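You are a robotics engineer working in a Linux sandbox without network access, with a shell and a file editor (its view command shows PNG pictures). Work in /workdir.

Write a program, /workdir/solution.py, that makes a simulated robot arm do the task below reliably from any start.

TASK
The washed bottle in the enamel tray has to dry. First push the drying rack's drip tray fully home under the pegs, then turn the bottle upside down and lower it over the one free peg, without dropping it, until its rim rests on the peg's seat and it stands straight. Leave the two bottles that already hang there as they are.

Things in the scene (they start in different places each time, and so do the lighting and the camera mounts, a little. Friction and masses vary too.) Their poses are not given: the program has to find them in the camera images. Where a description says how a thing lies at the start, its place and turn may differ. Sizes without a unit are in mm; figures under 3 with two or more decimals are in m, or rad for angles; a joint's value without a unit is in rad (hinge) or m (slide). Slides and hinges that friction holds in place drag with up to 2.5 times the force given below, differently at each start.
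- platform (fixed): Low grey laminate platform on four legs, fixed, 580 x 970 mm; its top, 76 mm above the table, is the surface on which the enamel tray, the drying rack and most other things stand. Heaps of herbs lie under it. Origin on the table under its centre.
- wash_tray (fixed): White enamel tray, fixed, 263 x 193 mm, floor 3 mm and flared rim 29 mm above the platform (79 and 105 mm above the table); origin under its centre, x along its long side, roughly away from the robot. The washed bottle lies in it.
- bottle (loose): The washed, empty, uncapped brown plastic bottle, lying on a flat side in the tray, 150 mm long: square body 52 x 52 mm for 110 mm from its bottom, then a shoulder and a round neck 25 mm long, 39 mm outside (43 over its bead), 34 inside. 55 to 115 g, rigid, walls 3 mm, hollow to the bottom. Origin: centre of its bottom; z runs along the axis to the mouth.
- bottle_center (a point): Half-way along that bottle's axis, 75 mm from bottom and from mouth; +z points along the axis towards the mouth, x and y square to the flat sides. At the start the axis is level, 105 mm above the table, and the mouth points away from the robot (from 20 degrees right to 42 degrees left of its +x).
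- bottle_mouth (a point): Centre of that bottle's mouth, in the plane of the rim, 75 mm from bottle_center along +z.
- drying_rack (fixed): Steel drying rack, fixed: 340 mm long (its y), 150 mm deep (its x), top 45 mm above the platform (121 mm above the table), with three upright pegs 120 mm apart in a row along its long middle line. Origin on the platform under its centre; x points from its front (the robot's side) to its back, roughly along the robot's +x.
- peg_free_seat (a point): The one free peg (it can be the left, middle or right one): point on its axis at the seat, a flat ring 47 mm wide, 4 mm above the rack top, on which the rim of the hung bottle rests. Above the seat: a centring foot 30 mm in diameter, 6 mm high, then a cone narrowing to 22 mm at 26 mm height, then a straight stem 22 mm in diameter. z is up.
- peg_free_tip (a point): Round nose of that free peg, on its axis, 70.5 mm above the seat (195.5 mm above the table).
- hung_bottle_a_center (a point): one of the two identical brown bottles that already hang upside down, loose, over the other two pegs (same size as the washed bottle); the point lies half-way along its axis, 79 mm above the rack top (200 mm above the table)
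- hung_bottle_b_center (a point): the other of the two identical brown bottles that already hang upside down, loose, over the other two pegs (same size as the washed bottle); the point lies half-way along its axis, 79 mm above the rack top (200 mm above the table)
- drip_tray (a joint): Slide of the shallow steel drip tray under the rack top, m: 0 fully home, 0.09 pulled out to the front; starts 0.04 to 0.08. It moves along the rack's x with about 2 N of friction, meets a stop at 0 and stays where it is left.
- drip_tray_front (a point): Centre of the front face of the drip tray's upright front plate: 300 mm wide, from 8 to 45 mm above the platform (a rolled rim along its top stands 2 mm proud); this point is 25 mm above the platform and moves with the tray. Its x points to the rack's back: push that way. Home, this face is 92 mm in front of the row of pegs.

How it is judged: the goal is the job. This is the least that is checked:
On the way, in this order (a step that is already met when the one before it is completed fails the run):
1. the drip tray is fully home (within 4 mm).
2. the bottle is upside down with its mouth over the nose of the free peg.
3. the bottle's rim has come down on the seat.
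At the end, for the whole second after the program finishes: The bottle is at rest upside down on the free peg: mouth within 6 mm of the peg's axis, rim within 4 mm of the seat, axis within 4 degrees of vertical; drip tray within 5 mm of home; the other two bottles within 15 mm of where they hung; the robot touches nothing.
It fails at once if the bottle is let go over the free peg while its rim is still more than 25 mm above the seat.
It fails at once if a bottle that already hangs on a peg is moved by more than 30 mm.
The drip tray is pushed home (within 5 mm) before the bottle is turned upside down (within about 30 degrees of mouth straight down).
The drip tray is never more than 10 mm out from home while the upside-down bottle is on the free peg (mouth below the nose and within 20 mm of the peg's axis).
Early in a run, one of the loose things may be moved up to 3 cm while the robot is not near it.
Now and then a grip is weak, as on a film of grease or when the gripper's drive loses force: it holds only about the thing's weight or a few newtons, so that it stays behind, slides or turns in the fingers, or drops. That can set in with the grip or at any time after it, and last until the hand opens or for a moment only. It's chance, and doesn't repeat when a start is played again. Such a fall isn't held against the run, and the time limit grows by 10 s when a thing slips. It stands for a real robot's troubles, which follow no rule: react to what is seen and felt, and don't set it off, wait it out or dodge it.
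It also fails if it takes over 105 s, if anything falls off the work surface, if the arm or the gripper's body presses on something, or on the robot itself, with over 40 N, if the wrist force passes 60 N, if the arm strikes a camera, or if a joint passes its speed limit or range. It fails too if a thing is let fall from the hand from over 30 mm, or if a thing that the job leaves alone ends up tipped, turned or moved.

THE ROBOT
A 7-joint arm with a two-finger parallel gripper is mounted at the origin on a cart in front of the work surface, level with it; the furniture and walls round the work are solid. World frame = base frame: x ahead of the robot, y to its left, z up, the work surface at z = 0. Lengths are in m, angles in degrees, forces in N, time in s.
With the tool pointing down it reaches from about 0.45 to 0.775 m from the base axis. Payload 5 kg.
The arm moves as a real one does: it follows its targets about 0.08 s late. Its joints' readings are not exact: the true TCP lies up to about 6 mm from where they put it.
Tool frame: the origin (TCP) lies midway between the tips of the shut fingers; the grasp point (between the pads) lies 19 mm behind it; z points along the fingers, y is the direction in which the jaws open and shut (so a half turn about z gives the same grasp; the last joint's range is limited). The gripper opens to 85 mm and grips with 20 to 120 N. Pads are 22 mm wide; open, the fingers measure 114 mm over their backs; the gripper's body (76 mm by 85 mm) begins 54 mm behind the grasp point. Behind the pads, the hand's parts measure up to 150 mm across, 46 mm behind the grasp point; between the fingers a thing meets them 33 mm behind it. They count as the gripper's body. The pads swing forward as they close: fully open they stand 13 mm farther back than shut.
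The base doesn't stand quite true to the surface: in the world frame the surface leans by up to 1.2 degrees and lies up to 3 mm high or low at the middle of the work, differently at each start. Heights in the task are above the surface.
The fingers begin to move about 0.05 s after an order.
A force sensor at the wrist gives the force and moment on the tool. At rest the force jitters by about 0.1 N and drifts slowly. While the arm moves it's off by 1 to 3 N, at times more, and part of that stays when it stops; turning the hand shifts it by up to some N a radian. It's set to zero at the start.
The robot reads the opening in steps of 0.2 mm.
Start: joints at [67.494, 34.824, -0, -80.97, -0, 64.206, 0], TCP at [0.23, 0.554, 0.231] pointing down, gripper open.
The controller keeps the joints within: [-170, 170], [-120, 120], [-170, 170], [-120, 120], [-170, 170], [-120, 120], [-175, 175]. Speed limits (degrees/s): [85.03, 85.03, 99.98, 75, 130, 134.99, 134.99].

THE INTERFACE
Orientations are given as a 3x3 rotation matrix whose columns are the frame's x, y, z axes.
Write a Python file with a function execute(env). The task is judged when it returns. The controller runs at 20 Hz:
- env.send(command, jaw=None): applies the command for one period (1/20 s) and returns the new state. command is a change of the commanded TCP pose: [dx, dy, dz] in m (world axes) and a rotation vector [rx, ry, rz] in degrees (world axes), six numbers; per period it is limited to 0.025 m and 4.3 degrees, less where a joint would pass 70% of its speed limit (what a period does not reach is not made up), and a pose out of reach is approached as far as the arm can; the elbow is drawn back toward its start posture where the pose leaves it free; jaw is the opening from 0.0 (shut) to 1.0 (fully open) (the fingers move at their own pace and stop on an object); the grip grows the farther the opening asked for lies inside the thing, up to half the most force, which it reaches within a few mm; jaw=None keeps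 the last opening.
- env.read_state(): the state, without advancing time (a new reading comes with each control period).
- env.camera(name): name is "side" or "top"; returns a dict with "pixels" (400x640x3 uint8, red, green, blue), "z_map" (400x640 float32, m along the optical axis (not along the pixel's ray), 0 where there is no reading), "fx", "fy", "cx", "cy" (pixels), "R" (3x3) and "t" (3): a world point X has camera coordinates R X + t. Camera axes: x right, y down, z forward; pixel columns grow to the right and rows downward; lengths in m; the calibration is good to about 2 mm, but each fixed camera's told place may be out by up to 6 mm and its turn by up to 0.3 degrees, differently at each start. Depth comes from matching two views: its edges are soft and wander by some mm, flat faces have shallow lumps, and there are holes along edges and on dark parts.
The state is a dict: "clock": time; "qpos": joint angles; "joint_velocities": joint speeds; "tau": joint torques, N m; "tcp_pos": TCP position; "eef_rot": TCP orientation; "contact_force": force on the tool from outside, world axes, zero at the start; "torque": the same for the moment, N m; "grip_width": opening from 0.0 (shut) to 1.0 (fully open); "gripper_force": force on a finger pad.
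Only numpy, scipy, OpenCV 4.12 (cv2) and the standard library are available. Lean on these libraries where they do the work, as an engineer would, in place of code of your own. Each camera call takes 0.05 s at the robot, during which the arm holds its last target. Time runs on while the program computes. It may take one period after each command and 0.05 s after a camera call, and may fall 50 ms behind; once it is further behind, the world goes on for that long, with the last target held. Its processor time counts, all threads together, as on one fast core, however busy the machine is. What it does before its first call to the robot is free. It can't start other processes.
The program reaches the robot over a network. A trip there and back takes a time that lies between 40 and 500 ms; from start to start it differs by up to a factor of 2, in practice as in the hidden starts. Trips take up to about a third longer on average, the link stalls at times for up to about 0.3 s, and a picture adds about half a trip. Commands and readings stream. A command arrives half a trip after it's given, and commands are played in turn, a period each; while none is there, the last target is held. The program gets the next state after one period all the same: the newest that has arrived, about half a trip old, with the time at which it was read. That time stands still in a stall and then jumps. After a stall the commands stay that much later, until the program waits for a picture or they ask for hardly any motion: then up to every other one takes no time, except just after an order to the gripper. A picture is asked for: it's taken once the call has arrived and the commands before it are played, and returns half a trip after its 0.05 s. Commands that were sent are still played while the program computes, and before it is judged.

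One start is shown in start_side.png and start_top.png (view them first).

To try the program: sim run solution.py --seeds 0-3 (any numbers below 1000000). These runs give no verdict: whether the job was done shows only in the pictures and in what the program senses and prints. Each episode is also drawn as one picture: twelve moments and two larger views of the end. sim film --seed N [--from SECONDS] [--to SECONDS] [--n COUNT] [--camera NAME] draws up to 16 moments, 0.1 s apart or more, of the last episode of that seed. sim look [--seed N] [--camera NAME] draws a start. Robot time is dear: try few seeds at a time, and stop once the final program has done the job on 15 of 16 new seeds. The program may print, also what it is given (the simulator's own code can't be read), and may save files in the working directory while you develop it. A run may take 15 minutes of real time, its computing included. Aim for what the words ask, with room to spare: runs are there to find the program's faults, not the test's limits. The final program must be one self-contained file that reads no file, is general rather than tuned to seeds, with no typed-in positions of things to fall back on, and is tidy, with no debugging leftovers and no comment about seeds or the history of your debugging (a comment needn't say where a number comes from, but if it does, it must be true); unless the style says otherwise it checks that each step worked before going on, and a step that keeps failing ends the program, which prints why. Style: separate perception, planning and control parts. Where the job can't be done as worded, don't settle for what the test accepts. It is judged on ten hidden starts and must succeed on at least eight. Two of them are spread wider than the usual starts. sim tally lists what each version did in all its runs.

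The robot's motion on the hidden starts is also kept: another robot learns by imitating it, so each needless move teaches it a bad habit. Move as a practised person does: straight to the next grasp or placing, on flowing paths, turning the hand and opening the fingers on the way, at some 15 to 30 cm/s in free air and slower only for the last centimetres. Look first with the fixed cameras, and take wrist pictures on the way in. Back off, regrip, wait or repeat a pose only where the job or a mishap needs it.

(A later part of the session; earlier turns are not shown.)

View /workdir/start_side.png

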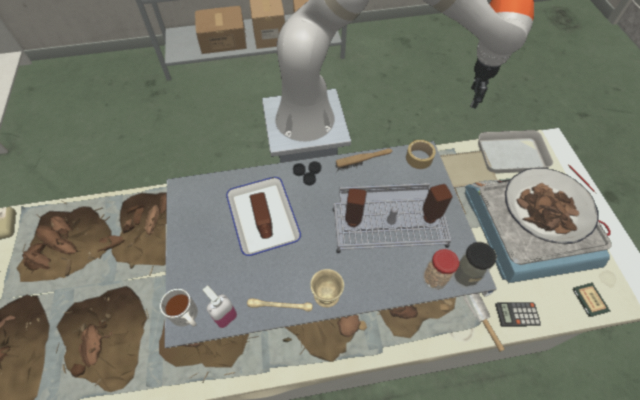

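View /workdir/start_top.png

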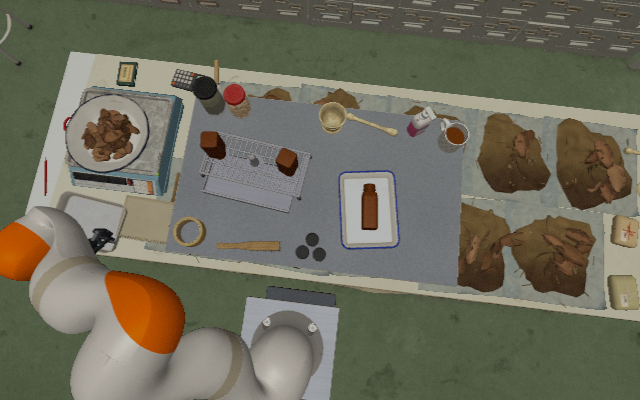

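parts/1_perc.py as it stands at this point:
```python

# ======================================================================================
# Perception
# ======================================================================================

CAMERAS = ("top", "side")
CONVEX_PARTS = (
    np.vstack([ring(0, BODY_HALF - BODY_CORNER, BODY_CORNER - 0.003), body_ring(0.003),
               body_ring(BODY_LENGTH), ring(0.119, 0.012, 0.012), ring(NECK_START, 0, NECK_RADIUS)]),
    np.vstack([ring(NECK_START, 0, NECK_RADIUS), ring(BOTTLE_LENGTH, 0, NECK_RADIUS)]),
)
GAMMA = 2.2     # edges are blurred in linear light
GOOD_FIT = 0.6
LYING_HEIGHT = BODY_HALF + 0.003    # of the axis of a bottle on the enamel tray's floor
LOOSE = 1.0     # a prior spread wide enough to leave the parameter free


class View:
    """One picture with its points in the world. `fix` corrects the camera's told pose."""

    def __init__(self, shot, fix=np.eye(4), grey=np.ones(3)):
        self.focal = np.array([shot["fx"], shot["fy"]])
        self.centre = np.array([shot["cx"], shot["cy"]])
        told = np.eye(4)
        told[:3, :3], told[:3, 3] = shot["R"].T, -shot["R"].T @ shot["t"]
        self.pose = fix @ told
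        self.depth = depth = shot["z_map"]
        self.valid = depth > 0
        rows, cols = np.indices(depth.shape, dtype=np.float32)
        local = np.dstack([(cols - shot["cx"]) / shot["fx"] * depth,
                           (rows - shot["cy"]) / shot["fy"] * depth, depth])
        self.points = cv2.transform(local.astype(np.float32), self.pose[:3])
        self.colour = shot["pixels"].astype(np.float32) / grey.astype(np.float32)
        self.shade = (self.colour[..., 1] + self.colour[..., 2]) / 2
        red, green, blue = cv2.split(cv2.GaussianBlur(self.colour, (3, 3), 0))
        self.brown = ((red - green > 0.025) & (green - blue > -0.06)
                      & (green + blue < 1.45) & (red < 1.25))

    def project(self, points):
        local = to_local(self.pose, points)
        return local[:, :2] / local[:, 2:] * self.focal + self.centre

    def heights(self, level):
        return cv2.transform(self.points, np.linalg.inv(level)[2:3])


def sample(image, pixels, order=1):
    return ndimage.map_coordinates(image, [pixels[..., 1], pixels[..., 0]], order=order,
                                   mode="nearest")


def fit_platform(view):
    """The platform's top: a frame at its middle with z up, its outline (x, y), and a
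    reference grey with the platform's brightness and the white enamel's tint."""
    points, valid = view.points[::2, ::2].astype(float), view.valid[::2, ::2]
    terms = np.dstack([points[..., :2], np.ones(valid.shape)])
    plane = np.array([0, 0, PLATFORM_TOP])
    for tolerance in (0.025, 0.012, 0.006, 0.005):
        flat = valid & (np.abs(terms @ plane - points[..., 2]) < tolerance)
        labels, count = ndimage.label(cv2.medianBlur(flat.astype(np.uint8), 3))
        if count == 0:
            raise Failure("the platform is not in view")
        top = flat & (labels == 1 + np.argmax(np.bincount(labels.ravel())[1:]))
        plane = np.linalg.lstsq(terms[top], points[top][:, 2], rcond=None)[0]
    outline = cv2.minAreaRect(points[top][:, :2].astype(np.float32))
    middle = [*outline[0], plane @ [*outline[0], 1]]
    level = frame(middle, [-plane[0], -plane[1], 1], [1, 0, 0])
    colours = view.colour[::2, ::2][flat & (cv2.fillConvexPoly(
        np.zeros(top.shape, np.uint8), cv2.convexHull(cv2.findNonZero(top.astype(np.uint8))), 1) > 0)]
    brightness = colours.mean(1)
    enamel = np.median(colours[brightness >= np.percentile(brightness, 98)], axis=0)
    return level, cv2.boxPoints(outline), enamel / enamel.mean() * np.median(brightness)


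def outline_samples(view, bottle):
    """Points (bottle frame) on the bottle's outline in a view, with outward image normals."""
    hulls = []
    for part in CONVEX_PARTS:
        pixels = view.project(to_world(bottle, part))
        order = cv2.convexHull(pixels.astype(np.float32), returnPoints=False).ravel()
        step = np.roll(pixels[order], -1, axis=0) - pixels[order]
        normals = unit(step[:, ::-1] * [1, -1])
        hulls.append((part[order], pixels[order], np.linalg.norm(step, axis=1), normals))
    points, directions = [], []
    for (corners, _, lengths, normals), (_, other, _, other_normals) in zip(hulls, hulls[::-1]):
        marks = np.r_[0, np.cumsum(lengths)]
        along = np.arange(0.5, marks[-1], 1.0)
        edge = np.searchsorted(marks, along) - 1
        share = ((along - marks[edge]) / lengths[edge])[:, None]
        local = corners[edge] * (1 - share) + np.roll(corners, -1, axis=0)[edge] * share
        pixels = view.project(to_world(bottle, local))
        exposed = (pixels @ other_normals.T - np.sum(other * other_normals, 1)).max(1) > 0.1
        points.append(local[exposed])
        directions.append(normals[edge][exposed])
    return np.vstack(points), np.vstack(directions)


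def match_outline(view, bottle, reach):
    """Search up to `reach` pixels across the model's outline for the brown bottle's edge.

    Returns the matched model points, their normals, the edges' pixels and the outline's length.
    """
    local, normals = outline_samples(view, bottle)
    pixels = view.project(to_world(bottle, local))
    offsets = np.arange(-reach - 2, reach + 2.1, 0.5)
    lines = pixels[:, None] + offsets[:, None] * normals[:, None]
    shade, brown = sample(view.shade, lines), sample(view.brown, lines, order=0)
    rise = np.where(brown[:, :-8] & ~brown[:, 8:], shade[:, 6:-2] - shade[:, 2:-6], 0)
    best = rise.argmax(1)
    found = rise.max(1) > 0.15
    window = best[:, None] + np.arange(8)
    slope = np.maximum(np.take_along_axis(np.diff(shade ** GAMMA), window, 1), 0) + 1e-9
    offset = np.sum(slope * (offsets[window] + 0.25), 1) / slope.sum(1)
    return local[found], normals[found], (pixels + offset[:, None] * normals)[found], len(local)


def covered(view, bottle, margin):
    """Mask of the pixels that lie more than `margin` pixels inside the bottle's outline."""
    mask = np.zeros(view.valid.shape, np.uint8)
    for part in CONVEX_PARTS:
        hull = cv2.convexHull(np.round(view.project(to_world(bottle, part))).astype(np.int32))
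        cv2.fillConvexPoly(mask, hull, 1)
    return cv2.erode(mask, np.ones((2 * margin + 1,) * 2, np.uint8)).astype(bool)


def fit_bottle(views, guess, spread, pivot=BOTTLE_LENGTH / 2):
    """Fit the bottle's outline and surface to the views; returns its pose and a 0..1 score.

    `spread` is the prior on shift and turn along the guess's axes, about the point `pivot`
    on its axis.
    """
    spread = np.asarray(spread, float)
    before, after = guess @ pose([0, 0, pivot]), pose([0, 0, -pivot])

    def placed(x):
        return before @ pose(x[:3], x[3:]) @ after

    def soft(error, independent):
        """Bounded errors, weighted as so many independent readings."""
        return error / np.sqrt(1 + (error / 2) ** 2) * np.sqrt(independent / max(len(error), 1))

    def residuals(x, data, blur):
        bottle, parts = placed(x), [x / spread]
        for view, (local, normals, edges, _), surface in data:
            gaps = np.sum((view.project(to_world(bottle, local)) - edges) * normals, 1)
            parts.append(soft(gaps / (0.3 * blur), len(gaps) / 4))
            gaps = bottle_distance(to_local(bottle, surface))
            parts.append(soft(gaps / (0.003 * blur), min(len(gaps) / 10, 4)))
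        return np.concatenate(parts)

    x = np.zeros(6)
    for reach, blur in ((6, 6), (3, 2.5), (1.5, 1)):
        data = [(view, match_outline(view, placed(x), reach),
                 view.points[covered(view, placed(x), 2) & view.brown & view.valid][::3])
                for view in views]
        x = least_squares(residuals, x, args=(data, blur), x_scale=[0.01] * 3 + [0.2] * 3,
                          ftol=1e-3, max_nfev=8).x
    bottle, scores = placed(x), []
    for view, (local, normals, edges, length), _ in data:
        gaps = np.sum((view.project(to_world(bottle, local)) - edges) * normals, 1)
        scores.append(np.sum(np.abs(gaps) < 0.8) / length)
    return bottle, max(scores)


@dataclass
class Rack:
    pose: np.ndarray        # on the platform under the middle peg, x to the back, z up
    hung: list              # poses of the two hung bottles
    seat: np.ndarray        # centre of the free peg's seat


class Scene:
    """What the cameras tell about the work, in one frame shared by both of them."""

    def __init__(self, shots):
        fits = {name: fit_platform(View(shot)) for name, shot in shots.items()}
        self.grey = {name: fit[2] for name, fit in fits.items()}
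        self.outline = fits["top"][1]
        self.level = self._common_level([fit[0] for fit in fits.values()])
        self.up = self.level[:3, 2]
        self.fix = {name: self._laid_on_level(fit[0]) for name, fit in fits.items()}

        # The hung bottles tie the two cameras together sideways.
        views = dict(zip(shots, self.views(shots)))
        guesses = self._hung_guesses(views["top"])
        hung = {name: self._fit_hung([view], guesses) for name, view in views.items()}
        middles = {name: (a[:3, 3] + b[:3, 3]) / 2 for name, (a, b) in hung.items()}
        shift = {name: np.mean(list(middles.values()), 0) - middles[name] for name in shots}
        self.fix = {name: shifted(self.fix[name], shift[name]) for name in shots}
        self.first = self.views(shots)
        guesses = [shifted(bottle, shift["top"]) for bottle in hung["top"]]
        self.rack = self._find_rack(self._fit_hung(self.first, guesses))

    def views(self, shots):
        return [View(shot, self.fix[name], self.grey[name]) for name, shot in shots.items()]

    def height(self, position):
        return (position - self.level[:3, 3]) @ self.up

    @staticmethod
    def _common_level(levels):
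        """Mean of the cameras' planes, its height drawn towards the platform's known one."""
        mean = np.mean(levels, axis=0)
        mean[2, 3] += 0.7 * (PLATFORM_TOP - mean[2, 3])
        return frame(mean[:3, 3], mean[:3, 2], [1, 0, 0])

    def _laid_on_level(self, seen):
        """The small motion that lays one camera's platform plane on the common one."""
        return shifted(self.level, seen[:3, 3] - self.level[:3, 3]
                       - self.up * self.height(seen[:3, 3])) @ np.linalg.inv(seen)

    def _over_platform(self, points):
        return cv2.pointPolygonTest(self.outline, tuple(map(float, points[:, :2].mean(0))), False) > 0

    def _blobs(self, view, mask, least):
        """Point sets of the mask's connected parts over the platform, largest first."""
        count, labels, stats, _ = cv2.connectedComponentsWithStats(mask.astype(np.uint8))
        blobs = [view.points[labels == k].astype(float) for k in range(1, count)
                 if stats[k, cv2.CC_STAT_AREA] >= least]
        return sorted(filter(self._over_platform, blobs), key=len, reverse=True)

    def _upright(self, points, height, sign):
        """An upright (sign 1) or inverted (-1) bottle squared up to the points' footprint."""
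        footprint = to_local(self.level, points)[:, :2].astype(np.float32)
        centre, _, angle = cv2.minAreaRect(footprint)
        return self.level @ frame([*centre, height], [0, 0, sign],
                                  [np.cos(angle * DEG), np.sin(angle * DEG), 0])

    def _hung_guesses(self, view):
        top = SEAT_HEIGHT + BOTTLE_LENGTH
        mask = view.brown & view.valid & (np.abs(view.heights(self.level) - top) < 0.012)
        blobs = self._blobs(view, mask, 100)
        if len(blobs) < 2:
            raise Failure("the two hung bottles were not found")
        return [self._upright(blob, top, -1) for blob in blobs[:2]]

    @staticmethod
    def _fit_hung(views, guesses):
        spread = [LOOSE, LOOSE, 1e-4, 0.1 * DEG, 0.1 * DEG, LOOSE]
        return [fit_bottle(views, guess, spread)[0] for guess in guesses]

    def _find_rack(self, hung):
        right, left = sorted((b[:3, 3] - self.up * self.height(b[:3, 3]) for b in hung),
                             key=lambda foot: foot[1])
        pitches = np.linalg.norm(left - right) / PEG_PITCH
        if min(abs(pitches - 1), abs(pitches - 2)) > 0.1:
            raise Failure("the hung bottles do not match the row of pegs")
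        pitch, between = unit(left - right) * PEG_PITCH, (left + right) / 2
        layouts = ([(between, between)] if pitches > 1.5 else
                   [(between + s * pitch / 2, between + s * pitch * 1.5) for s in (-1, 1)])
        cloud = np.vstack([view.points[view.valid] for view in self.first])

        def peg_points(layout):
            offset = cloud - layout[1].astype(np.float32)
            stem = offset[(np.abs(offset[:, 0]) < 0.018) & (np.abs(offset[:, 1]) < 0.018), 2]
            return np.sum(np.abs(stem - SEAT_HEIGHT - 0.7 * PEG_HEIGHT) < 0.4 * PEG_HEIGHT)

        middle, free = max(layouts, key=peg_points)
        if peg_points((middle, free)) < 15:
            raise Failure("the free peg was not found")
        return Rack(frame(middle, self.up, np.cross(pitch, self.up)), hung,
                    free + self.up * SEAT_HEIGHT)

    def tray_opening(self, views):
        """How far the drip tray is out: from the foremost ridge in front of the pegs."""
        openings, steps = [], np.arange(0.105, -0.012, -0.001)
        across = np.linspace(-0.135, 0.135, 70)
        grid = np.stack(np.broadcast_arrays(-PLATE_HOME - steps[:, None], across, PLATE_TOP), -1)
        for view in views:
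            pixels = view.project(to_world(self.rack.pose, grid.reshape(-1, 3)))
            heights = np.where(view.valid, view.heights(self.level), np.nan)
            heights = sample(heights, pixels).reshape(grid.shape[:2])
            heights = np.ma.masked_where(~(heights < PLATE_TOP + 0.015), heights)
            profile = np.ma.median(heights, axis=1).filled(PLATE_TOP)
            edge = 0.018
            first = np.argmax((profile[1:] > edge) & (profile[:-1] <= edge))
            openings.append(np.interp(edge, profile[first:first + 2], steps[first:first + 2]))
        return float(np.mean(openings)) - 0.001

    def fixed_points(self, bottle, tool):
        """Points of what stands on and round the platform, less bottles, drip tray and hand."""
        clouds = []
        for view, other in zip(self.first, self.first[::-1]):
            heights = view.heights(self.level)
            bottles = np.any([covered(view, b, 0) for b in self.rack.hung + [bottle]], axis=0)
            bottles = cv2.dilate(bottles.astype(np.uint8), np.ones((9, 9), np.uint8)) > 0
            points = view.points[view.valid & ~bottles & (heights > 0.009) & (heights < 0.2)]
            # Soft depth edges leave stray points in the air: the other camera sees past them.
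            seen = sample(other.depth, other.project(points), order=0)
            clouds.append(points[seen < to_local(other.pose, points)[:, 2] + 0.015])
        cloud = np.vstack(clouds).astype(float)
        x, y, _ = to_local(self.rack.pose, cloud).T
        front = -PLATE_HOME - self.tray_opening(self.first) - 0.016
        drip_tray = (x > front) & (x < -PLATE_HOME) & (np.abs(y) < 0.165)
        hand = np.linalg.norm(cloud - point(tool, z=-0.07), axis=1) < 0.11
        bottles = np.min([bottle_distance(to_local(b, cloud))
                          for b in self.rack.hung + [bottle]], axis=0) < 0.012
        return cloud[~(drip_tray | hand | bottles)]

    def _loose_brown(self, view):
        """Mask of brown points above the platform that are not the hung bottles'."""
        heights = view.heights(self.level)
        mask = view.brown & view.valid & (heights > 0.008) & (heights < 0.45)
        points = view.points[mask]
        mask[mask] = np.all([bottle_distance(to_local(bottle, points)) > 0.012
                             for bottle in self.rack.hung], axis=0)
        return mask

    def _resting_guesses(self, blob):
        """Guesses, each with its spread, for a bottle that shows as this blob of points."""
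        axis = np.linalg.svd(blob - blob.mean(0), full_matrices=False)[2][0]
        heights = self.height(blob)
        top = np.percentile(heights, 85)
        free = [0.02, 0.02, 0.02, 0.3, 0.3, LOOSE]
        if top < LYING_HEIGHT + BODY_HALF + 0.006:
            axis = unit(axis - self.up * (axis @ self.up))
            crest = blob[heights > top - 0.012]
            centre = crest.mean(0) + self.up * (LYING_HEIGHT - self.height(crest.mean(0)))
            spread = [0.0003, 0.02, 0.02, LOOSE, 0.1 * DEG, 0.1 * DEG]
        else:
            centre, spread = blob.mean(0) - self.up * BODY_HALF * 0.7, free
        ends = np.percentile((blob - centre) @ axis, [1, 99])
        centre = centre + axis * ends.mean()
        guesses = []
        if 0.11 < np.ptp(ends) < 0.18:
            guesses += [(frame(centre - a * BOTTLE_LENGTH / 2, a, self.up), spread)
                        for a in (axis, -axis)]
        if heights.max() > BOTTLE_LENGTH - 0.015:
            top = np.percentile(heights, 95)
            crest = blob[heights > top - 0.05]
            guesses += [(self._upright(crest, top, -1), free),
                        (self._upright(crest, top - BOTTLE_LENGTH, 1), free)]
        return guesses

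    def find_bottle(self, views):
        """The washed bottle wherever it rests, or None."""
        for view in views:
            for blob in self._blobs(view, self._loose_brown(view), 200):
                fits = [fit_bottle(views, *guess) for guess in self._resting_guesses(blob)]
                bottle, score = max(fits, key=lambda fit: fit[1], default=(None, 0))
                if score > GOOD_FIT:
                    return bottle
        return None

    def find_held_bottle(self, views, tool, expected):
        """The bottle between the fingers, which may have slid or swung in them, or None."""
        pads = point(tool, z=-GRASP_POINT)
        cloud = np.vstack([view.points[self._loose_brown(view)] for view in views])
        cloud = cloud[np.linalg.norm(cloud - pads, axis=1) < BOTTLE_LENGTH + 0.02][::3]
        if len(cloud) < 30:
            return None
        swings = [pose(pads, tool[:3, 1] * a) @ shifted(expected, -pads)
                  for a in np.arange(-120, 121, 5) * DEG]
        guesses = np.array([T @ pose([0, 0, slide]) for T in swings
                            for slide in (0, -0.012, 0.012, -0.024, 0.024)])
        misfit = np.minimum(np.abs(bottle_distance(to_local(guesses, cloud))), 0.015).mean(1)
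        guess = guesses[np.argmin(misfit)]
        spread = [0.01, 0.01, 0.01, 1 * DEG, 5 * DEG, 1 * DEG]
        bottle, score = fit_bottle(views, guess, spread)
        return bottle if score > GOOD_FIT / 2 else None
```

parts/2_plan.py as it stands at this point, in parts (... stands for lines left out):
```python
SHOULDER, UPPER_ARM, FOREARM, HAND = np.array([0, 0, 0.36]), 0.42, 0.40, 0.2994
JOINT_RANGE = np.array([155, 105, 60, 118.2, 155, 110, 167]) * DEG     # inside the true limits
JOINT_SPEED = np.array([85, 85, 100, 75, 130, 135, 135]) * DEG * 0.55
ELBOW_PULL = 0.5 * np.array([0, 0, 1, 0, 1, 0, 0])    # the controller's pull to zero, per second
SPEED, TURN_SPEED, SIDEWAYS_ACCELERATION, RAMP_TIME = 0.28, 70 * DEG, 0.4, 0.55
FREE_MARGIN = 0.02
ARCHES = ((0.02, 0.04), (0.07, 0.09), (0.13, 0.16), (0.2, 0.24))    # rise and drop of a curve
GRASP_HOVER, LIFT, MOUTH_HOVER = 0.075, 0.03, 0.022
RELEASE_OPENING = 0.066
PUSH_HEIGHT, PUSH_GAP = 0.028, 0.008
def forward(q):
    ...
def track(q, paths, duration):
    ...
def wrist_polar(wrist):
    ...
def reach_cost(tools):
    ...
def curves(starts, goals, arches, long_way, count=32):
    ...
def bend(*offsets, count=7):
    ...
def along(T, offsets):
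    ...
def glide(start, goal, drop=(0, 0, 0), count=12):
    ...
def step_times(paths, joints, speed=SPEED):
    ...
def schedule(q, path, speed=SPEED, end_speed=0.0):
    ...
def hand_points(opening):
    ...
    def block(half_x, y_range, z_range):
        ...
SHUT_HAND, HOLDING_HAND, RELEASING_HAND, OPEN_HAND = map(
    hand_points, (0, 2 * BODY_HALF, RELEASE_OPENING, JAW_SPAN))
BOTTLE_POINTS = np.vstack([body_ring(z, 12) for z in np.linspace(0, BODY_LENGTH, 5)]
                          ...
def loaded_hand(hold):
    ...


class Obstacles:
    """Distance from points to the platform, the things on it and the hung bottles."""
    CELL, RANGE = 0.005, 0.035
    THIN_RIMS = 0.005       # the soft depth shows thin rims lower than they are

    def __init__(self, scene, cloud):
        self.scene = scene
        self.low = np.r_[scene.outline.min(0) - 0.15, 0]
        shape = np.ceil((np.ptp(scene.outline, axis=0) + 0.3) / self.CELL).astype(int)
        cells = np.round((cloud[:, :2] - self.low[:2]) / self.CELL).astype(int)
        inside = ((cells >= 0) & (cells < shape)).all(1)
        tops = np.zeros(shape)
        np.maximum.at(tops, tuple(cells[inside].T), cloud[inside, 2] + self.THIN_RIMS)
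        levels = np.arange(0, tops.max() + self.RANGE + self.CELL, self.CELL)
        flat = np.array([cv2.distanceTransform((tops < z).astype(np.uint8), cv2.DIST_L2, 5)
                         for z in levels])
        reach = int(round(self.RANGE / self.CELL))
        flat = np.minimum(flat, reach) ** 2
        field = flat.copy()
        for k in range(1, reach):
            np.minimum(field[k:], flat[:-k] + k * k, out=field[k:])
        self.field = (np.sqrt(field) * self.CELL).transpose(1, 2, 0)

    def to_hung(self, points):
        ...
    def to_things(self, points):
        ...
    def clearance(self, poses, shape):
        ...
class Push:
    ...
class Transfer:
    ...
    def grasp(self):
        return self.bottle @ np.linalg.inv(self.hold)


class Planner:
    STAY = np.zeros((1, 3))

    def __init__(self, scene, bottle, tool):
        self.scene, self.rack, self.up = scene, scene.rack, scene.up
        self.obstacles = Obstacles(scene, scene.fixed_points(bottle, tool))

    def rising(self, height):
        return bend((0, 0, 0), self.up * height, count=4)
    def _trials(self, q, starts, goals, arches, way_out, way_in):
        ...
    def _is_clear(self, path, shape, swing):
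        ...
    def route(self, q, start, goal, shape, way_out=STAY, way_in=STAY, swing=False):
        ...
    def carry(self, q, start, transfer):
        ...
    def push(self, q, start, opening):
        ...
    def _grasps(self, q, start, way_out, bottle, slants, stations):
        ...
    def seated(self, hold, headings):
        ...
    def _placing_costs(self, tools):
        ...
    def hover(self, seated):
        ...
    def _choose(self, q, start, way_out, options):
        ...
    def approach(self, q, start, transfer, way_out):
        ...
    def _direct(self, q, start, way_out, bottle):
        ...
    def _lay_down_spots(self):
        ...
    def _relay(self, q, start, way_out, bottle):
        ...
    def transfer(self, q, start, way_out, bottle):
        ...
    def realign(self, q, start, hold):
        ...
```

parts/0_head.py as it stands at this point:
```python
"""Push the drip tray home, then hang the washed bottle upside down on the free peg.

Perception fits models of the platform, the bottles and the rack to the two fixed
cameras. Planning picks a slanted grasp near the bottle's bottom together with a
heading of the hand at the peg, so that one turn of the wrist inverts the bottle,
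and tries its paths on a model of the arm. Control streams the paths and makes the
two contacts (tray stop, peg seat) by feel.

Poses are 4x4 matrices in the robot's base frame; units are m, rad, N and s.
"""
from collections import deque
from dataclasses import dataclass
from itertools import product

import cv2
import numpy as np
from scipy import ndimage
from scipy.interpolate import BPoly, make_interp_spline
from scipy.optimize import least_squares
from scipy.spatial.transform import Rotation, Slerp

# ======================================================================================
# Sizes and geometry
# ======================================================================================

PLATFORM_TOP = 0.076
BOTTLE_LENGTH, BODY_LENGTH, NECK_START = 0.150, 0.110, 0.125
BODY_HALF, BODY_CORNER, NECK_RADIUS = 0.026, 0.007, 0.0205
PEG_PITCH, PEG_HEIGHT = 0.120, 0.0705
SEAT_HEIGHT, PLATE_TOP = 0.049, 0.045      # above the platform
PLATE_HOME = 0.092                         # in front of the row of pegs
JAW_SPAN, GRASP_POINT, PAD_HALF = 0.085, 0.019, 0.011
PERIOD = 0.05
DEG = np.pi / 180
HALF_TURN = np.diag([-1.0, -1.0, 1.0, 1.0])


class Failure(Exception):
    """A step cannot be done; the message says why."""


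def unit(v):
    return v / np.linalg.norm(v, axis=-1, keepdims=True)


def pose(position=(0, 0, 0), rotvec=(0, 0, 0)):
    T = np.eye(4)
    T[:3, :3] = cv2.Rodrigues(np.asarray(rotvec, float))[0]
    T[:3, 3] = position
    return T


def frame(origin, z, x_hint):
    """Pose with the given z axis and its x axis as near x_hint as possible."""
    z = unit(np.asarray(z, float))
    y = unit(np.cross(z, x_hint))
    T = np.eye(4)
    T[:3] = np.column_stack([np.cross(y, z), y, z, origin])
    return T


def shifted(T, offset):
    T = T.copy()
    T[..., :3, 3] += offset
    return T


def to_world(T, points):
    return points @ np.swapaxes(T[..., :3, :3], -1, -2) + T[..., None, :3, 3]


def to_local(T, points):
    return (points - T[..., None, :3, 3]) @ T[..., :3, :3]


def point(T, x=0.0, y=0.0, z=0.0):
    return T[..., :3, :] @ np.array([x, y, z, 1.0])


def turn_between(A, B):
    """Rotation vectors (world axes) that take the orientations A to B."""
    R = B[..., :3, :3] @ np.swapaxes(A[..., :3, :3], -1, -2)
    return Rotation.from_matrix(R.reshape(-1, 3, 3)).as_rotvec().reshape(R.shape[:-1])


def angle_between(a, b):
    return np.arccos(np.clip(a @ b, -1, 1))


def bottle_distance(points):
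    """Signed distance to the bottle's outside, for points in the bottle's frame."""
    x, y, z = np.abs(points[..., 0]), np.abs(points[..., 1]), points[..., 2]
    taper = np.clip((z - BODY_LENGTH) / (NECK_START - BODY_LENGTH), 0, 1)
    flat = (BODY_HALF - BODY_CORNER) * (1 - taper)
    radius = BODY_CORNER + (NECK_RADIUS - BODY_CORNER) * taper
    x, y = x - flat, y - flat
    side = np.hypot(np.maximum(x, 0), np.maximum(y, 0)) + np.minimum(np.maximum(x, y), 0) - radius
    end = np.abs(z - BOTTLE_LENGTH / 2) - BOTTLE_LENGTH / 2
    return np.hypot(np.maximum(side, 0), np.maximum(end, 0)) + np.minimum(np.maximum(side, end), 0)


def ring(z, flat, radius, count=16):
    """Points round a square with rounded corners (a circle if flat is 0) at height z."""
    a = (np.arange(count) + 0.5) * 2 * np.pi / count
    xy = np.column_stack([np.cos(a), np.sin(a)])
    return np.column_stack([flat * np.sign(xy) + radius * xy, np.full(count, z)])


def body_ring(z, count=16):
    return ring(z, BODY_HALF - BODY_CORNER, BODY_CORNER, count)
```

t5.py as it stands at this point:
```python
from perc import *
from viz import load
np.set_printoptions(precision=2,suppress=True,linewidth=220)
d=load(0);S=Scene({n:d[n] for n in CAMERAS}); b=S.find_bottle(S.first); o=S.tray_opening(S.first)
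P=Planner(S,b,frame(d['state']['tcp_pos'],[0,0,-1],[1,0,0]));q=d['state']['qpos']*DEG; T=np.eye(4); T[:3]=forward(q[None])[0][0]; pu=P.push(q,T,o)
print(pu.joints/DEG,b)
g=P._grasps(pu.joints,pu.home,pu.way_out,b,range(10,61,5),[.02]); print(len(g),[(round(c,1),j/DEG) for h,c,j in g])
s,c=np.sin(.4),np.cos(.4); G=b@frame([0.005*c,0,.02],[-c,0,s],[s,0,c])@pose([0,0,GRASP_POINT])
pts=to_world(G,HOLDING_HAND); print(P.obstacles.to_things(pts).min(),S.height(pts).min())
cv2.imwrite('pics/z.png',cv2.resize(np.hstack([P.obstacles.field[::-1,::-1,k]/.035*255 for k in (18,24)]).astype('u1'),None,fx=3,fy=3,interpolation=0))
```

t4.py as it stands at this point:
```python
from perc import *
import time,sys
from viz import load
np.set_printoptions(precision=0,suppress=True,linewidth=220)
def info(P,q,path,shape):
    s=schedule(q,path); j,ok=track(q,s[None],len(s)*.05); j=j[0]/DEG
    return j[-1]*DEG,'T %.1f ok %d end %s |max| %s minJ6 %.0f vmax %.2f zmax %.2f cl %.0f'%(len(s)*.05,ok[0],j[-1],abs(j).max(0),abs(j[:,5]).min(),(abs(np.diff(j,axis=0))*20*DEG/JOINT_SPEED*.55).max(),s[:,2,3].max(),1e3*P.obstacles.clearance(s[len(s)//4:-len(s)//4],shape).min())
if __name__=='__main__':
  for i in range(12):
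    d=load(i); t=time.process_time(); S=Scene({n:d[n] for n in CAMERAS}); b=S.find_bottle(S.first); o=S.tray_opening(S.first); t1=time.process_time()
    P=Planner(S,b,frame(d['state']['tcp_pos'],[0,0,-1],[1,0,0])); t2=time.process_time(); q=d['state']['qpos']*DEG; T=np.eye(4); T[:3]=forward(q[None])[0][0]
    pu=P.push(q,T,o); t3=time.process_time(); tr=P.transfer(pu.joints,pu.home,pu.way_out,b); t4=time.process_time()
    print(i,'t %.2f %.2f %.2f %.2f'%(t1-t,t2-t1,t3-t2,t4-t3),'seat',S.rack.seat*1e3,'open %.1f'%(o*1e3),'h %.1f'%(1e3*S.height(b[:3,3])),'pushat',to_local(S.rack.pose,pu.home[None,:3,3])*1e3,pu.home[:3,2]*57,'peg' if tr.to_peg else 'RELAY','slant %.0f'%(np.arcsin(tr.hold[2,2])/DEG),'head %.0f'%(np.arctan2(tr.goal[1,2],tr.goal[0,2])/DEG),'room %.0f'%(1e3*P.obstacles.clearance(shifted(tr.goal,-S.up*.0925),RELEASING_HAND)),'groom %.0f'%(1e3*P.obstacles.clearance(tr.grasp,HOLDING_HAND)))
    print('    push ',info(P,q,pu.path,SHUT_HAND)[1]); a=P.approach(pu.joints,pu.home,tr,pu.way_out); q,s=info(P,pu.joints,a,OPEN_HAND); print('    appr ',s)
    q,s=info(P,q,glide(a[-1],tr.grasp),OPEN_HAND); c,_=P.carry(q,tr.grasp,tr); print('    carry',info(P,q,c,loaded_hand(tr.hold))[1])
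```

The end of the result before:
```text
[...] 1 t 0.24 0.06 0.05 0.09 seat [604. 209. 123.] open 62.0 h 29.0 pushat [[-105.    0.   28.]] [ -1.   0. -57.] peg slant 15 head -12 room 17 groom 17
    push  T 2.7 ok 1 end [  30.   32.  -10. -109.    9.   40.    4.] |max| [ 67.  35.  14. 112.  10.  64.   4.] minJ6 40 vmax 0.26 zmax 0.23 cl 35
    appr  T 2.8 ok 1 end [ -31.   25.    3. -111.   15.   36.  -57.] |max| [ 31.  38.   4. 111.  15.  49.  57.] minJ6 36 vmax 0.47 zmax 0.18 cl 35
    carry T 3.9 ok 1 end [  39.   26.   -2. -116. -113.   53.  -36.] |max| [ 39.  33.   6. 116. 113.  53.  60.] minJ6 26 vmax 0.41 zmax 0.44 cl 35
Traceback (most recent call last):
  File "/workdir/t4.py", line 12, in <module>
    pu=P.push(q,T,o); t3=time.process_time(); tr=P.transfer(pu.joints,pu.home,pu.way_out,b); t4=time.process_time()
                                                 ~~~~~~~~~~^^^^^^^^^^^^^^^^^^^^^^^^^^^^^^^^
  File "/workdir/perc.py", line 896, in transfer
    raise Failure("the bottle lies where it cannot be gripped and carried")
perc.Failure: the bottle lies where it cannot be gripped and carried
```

```bash
cd /workdir; python3 - <<'E'
s=open('parts/1_perc.py').read()
a=s.index("        # The hung bottles tie"); b=s.index("    def views(self")
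s=s[:a]+'''        # The three bottles, fitted in each camera alone, tie the cameras together sideways.
        views = dict(zip(shots, self.views(shots)))
        hung = self._hung_guesses(views["top"])
        lying = self._best_fit([views["top"]], hung, self._lying_guesses)
        if lying is None:
            raise Failure("the washed bottle was not found")
        seen = {name: [fit_bottle([view], b, HANGING)[0] for b in hung]
                + [fit_bottle([view], lying, LYING)[0]] for name, view in views.items()}
        marks = {name: self._landmark(*bottles) for name, bottles in seen.items()}
        mean = np.mean(list(marks.values()), axis=0)
        move = {name: frame(mean[:3, 3], self.up, mean[:3, 0]) @ np.linalg.inv(mark)
                for name, mark in marks.items()}
        self.fix = {name: move[name] @ self.fix[name] for name in shots}
        self.first = self.views(shots)
        *hung, self.bottle = (fit_bottle(self.first, move["top"] @ b, spread)[0]
                              for b, spread in zip(seen["top"], (HANGING, HANGING, LYING)))
        self.rack = self._find_rack(hung)
        self.opening = self.tray_opening(self.first)
        self.fixed = self._fixed_points(tool)
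        self.fixed_tree = KDTree(self.fixed[::2], balanced_tree=False)

'''+s[b:]
s=s.replace("def __init__(self, shots):","def __init__(self, shots, tool):")
a=s.index("    @staticmethod\n    def _fit_hung"); b=s.index("    def _find_rack")
s=s[:a]+'''    def _landmark(self, hung_a, hung_b, lying):
        """A level frame between the hung bottles whose x axis points at the lying one."""
        middle = (hung_a[:3, 3] + hung_b[:3, 3]) / 2
        return frame(middle, self.up, point(lying, z=BOTTLE_LENGTH / 2) - middle)

'''+s[b:]
s=s.replace("def fixed_points(self, bottle, tool):","def _fixed_points(self, tool):").replace("self.rack.hung + [bottle]","self.rack.hung + [self.bottle]").replace("self.tray_opening(self.first) - 0.016","self.opening - 0.016")
a=s.index("    def _loose_brown(self"); b=s.index("    def find_held_bottle")
s=s[:a]+'''    def _loose_brown(self, view, hung):
        """Mask of brown points above the platform that are not the hung bottles'."""
        heights = view.heights(self.level)
        mask = view.brown & view.valid & (heights > 0.008) & (heights < 0.45)
        points = view.points[mask]
        mask[mask] = np.all([bottle_distance(to_local(b, points)) > 0.012 for b in hung], axis=0)
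        return mask

    def _both_ways(self, blob, centre, axis, spread):
        """Guesses with the mouth at either end of the blob, if it has the bottle's length."""
        ends = np.percentile((blob - centre) @ axis, [1, 99])
        if not 0.11 < np.ptp(ends) < 0.18:
            return []
        centre = centre + axis * ends.mean()
        return [(frame(centre - a * BOTTLE_LENGTH / 2, a, self.up), spread) for a in (axis, -axis)]

    def _lying_guesses(self, blob):
        heights = self.height(blob)
        top = np.percentile(heights, 85)
        if abs(top - LYING_HEIGHT - BODY_HALF) > 0.008:
            return []
        crest = blob[heights > top - 0.012]
        axis = np.cross(self.up, unit(np.cross(long_axis(crest), self.up)))
        centre = crest.mean(0) + self.up * (LYING_HEIGHT - self.height(crest.mean(0)))
        return self._both_ways(blob, centre, axis, LYING)

    def _fallen_guesses(self, blob):
        """Guesses for a bottle that may lie, lean or stand; none for a thing that was always there."""
        if np.median(self.fixed_tree.query(blob[::5], distance_upper_bound=0.02)[0]) < 0.006:
            return []
        guesses = self._lying_guesses(blob)
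        guesses += self._both_ways(blob, blob.mean(0) - self.up * BODY_HALF * 0.7,
                                   long_axis(blob), TUMBLED)
        heights = self.height(blob)
        top = np.percentile(heights, 95)
        if top > BOTTLE_LENGTH - 0.015:
            crest = blob[heights > top - 0.05]
            guesses += [(self._upright(crest, top, -1), TUMBLED),
                        (self._upright(crest, top - BOTTLE_LENGTH, 1), TUMBLED)]
        return guesses

    def _best_fit(self, views, hung, guesses):
        """The bottle that best explains a brown blob; a lying one is preferred to a free fit."""
        fits = []
        for view in views:
            for blob in self._blobs(view, self._loose_brown(view, hung), 200):
                for guess, spread in guesses(blob):
                    bottle, score = fit_bottle(views, guess, spread)
                    fits.append((score + 0.1 * (spread is LYING), bottle))
            score, bottle = max(fits, key=lambda fit: fit[0], default=(0, None))
            if score > GOOD_FIT:
                return bottle
        return None

    def find_lying_bottle(self, views):
        return self._best_fit(views, self.rack.hung, self._lying_guesses)

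    def find_bottle(self, views):
        """The washed bottle however it rests, or None."""
        return self._best_fit(views, self.rack.hung, self._fallen_guesses)

'''+s[b:]
s=s.replace("self._loose_brown(view)] for view in views]","self._loose_brown(view, self.rack.hung)]\n                           for view in views]")
s=s.replace("LOOSE = 1.0     # a prior spread wide enough to leave the parameter free\n",'''# How far a fit may shift and turn a guessed pose, along the bottle's x, y and z.
HANGING = (0.05, 0.05, 1e-4, 0.1 * DEG, 0.1 * DEG, 1.0)
LYING = (3e-4, 0.02, 0.02, 1.0, 0.1 * DEG, 0.1 * DEG)
TUMBLED = (0.02, 0.02, 0.02, 0.3, 0.3, 1.0)
HELD = (0.01, 0.01, 0.01, 1 * DEG, 5 * DEG, 1 * DEG)
''')
s=s.replace('''        spread = [0.01, 0.01, 0.01, 1 * DEG, 5 * DEG, 1 * DEG]
        bottle, score = fit_bottle(views, guess, spread)''','''        bottle, score = fit_bottle(views, guess, HELD)''')
s=s.replace("def fit_platform(",'''def long_axis(points):
    return np.linalg.svd(points - points.mean(0), full_matrices=False)[2][0]


def fit_platform(''')
s=s.replace("def fit_bottle(views, guess, spread, pivot=BOTTLE_LENGTH / 2):","def fit_bottle(views, guess, spread):").replace('''axes, about the point `pivot`
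    on its axis.''','''axes, about its middle.''').replace("guess @ pose([0, 0, pivot]), pose([0, 0, -pivot])","guess @ pose([0, 0, BOTTLE_LENGTH / 2]), pose([0, 0, -BOTTLE_LENGTH / 2])")
open('parts/1_perc.py','w').write(s)
s=open('parts/2_plan.py').read()
s=s.replace("def __init__(self, scene, bottle, tool):","def __init__(self, scene):").replace("Obstacles(scene, scene.fixed_points(bottle, tool))","Obstacles(scene)").replace('''    def __init__(self, scene, cloud):
        self.scene = scene''','''    def __init__(self, scene):
        self.scene, cloud = scene, scene.fixed''')
open('parts/2_plan.py','w').write(s)
s=open('parts/0_head.py').read()
s=s.replace("from scipy.spatial.transform","from scipy.spatial import KDTree\nfrom scipy.spatial.transform")
open('parts/0_head.py','w').write(s)
E
sed -i "s/P=Planner(S,b,frame(d\['state'\]\['tcp_pos'\],\[0,0,-1\],\[1,0,0\]));/P=Planner(S);/; s/for n in CAMERAS}); b=S.find_bottle(S.first)/for n in CAMERAS},frame(d['state']['tcp_pos'],[0,0,-1],[1,0,0])); b=S.bottle/" t4.py t5.py
sed -i "s/    print('    push ',/    print('    side-only',(S.find_lying_bottle(S.first[1:])-b)[:3,3]*1e3,'general',(S.find_bottle(S.first)-b)[:3,3]*1e3,[round(fit_bottle([v],b,LYING)[1].item(),2) for v in S.first])\n    print('    push ',/" t4.py
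cat parts/0_head.py parts/1_perc.py parts/2_plan.py > perc.py;export OMP_NUM_THREADS=1 OPENBLAS_NUM_THREADS=1; python3 t5.py; python3 t4.py
```

View /workdir/pics/z.png

```text
[  29.89   35.6    -4.94 -101.78    5.34   42.74   33.2 ] [[ 0.    0.79  0.61  0.41]
 [-0.01 -0.61  0.79 -0.36]
 [ 1.   -0.01  0.01  0.1 ]
 [ 0.    0.    0.    1.  ]]
22 [(np.float64(3.5), array([ -48.91,   41.63,    6.  ,  -95.42,    8.89,   45.3 , -103.07])), (np.float64(3.4), array([-32.84,  42.61, -16.37, -95.42,  28.72,  48.98,  62.26])), (np.float64(3.5), array([ -53.29,   42.67,    8.74,  -94.83,   12.74,   46.63, -108.07])), (np.float64(3.4), array([-36.64,  43.25, -14.53, -94.83,  32.78,  51.26,  57.35])), (np.float64(3.6), array([ -57.57,   44.08,   11.52,  -94.06,   16.06,   48.28, -112.53])), (np.float64(3.4), array([-40.26,  44.22, -12.83, -94.06,  36.49,  53.92,  52.89])), (np.float64(3.6), array([ -61.73,   45.85,   14.34,  -93.13,   18.77,   50.2 , -116.4 ])), (np.float64(3.4), array([-43.68,  45.5 , -11.25, -93.13,  39.8 ,  56.86,  48.91])), (np.float64(3.7), array([ -65.75,   47.98,   17.24,  -92.04,   20.85,   52.3 , -119.64])), (np.float64(3.5), array([-46.91,  47.06,  -9.75, -92.04,  42.71,  60.03,  45.42])), (np.float64(3.8), array([ -69.63,   50.45,   20.25,  -90.8 ,   22.28,   54.51, -122.26])), (np.float64(3.5), array([-49.95,  48.87,  -8.3 , -90.8 ,  45.23,  63.36,  42.4 ])), (np.float64(4.1), array([ -73.36,   53.29,   23.38,  -89.42,   23.08,   56.79, -124.26])), (np.float64(3.7), array([-52.81,  50.91,  -6.86, -89.42,  47.4 ,  66.78,  39.83])), (np.float64(4.3), array([ -76.93,   56.47,   26.66,  -87.91,   23.28,   59.09, -125.67])), (np.float64(3.8), array([-55.48,  53.15,  -5.42, -87.91,  49.25,  70.24,  37.66])), (np.float64(4.4), array([ -80.33,   60.01,   30.07,  -86.27,   22.92,   61.39, -126.53])), (np.float64(3.9), array([-57.98,  55.57,  -3.96, -86.27,  50.82,  73.71,  35.87])), (np.float64(4.9), array([ -83.52,   63.89,   33.61,  -84.51,   22.05,   63.69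, -126.9 ])), (np.float64(4.3), array([-60.3 ,  58.15,  -2.48, -84.51,  52.17,  77.17,  34.41])), (np.float64(5.9), array([ -86.47,   68.09,   37.24,  -82.65,   20.77,   66.  , -126.82])), (np.float64(5.2), array([-62.44,  60.88,  -0.97, -82.65,  53.33,  80.59,  33.25]))]
0.021095296 0.014821735220554098
0 t 0.31 0.05 0.05 0.63 seat [533.  53. 127.] open 56.8 h 28.3 pushat [[-105.   40.   28.]] [ -0.   1. -57.] RELAY slant -0 head 108 room -61 groom 18
    side-only [-2. -5.  1.] general [ 0. -0.  0.] [0.99, 1.0]
    push  T 2.5 ok 1 end [  41.   31.  -12. -110.   11.   39.   33.] |max| [ 67.  35.  16. 112.  12.  64.  34.] minJ6 39 vmax 0.30 zmax 0.23 cl 35
    appr  T 3.9 ok 1 end [-34.  34.  -2. -94.   2.  53. -89.] |max| [ 34.  36.   5. 103.   5.  72.  89.] minJ6 43 vmax 0.42 zmax 0.32 cl 22
    carry T 1.4 ok 1 end [-37.  40.  -1. -95.   1.  46. -93.] |max| [37. 41.  1. 96.  2. 54. 93.] minJ6 44 vmax 0.26 zmax 0.17 cl 32
1 t 0.27 0.04 0.04 0.09 seat [604. 209. 123.] open 61.9 h 29.1 pushat [[-105.  -40.   28.]] [ -1.   0. -57.] peg slant 15 head -12 room 17 groom 17
    side-only [ 0.  1. -0.] general [-0.  0. -0.] [1.0, 1.0]
    push  T 2.9 ok 1 end [  25.   32.  -10. -111.    9.   40.   -1.] |max| [ 67.  35.  14. 113.  10.  64.   1.] minJ6 39 vmax 0.27 zmax 0.23 cl 35
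    appr  T 2.6 ok 1 end [ -31.   25.    3. -111.   15.   36.  -57.] |max| [ 31.  38.   4. 111.  15.  49.  57.] minJ6 36 vmax 0.48 zmax 0.18 cl 35
    carry T 3.9 ok 1 end [  39.   26.   -2. -116. -113.   53.  -36.] |max| [ 39.  33.   6. 116. 113.  53.  60.] minJ6 26 vmax 0.41 zmax 0.44 cl 35
Traceback (most recent call last):
  File "/workdir/t4.py", line 12, in <module>
    pu=P.push(q,T,o); t3=time.process_time(); tr=P.transfer(pu.joints,pu.home,pu.way_out,b); t4=time.process_time()
                                                 ~~~~~~~~~~^^^^^^^^^^^^^^^^^^^^^^^^^^^^^^^^
  File "/workdir/perc.py", line 930, in transfer
    raise Failure("the bottle lies where it cannot be gripped and carried")
perc.Failure: the bottle lies where it cannot be gripped and carried
```

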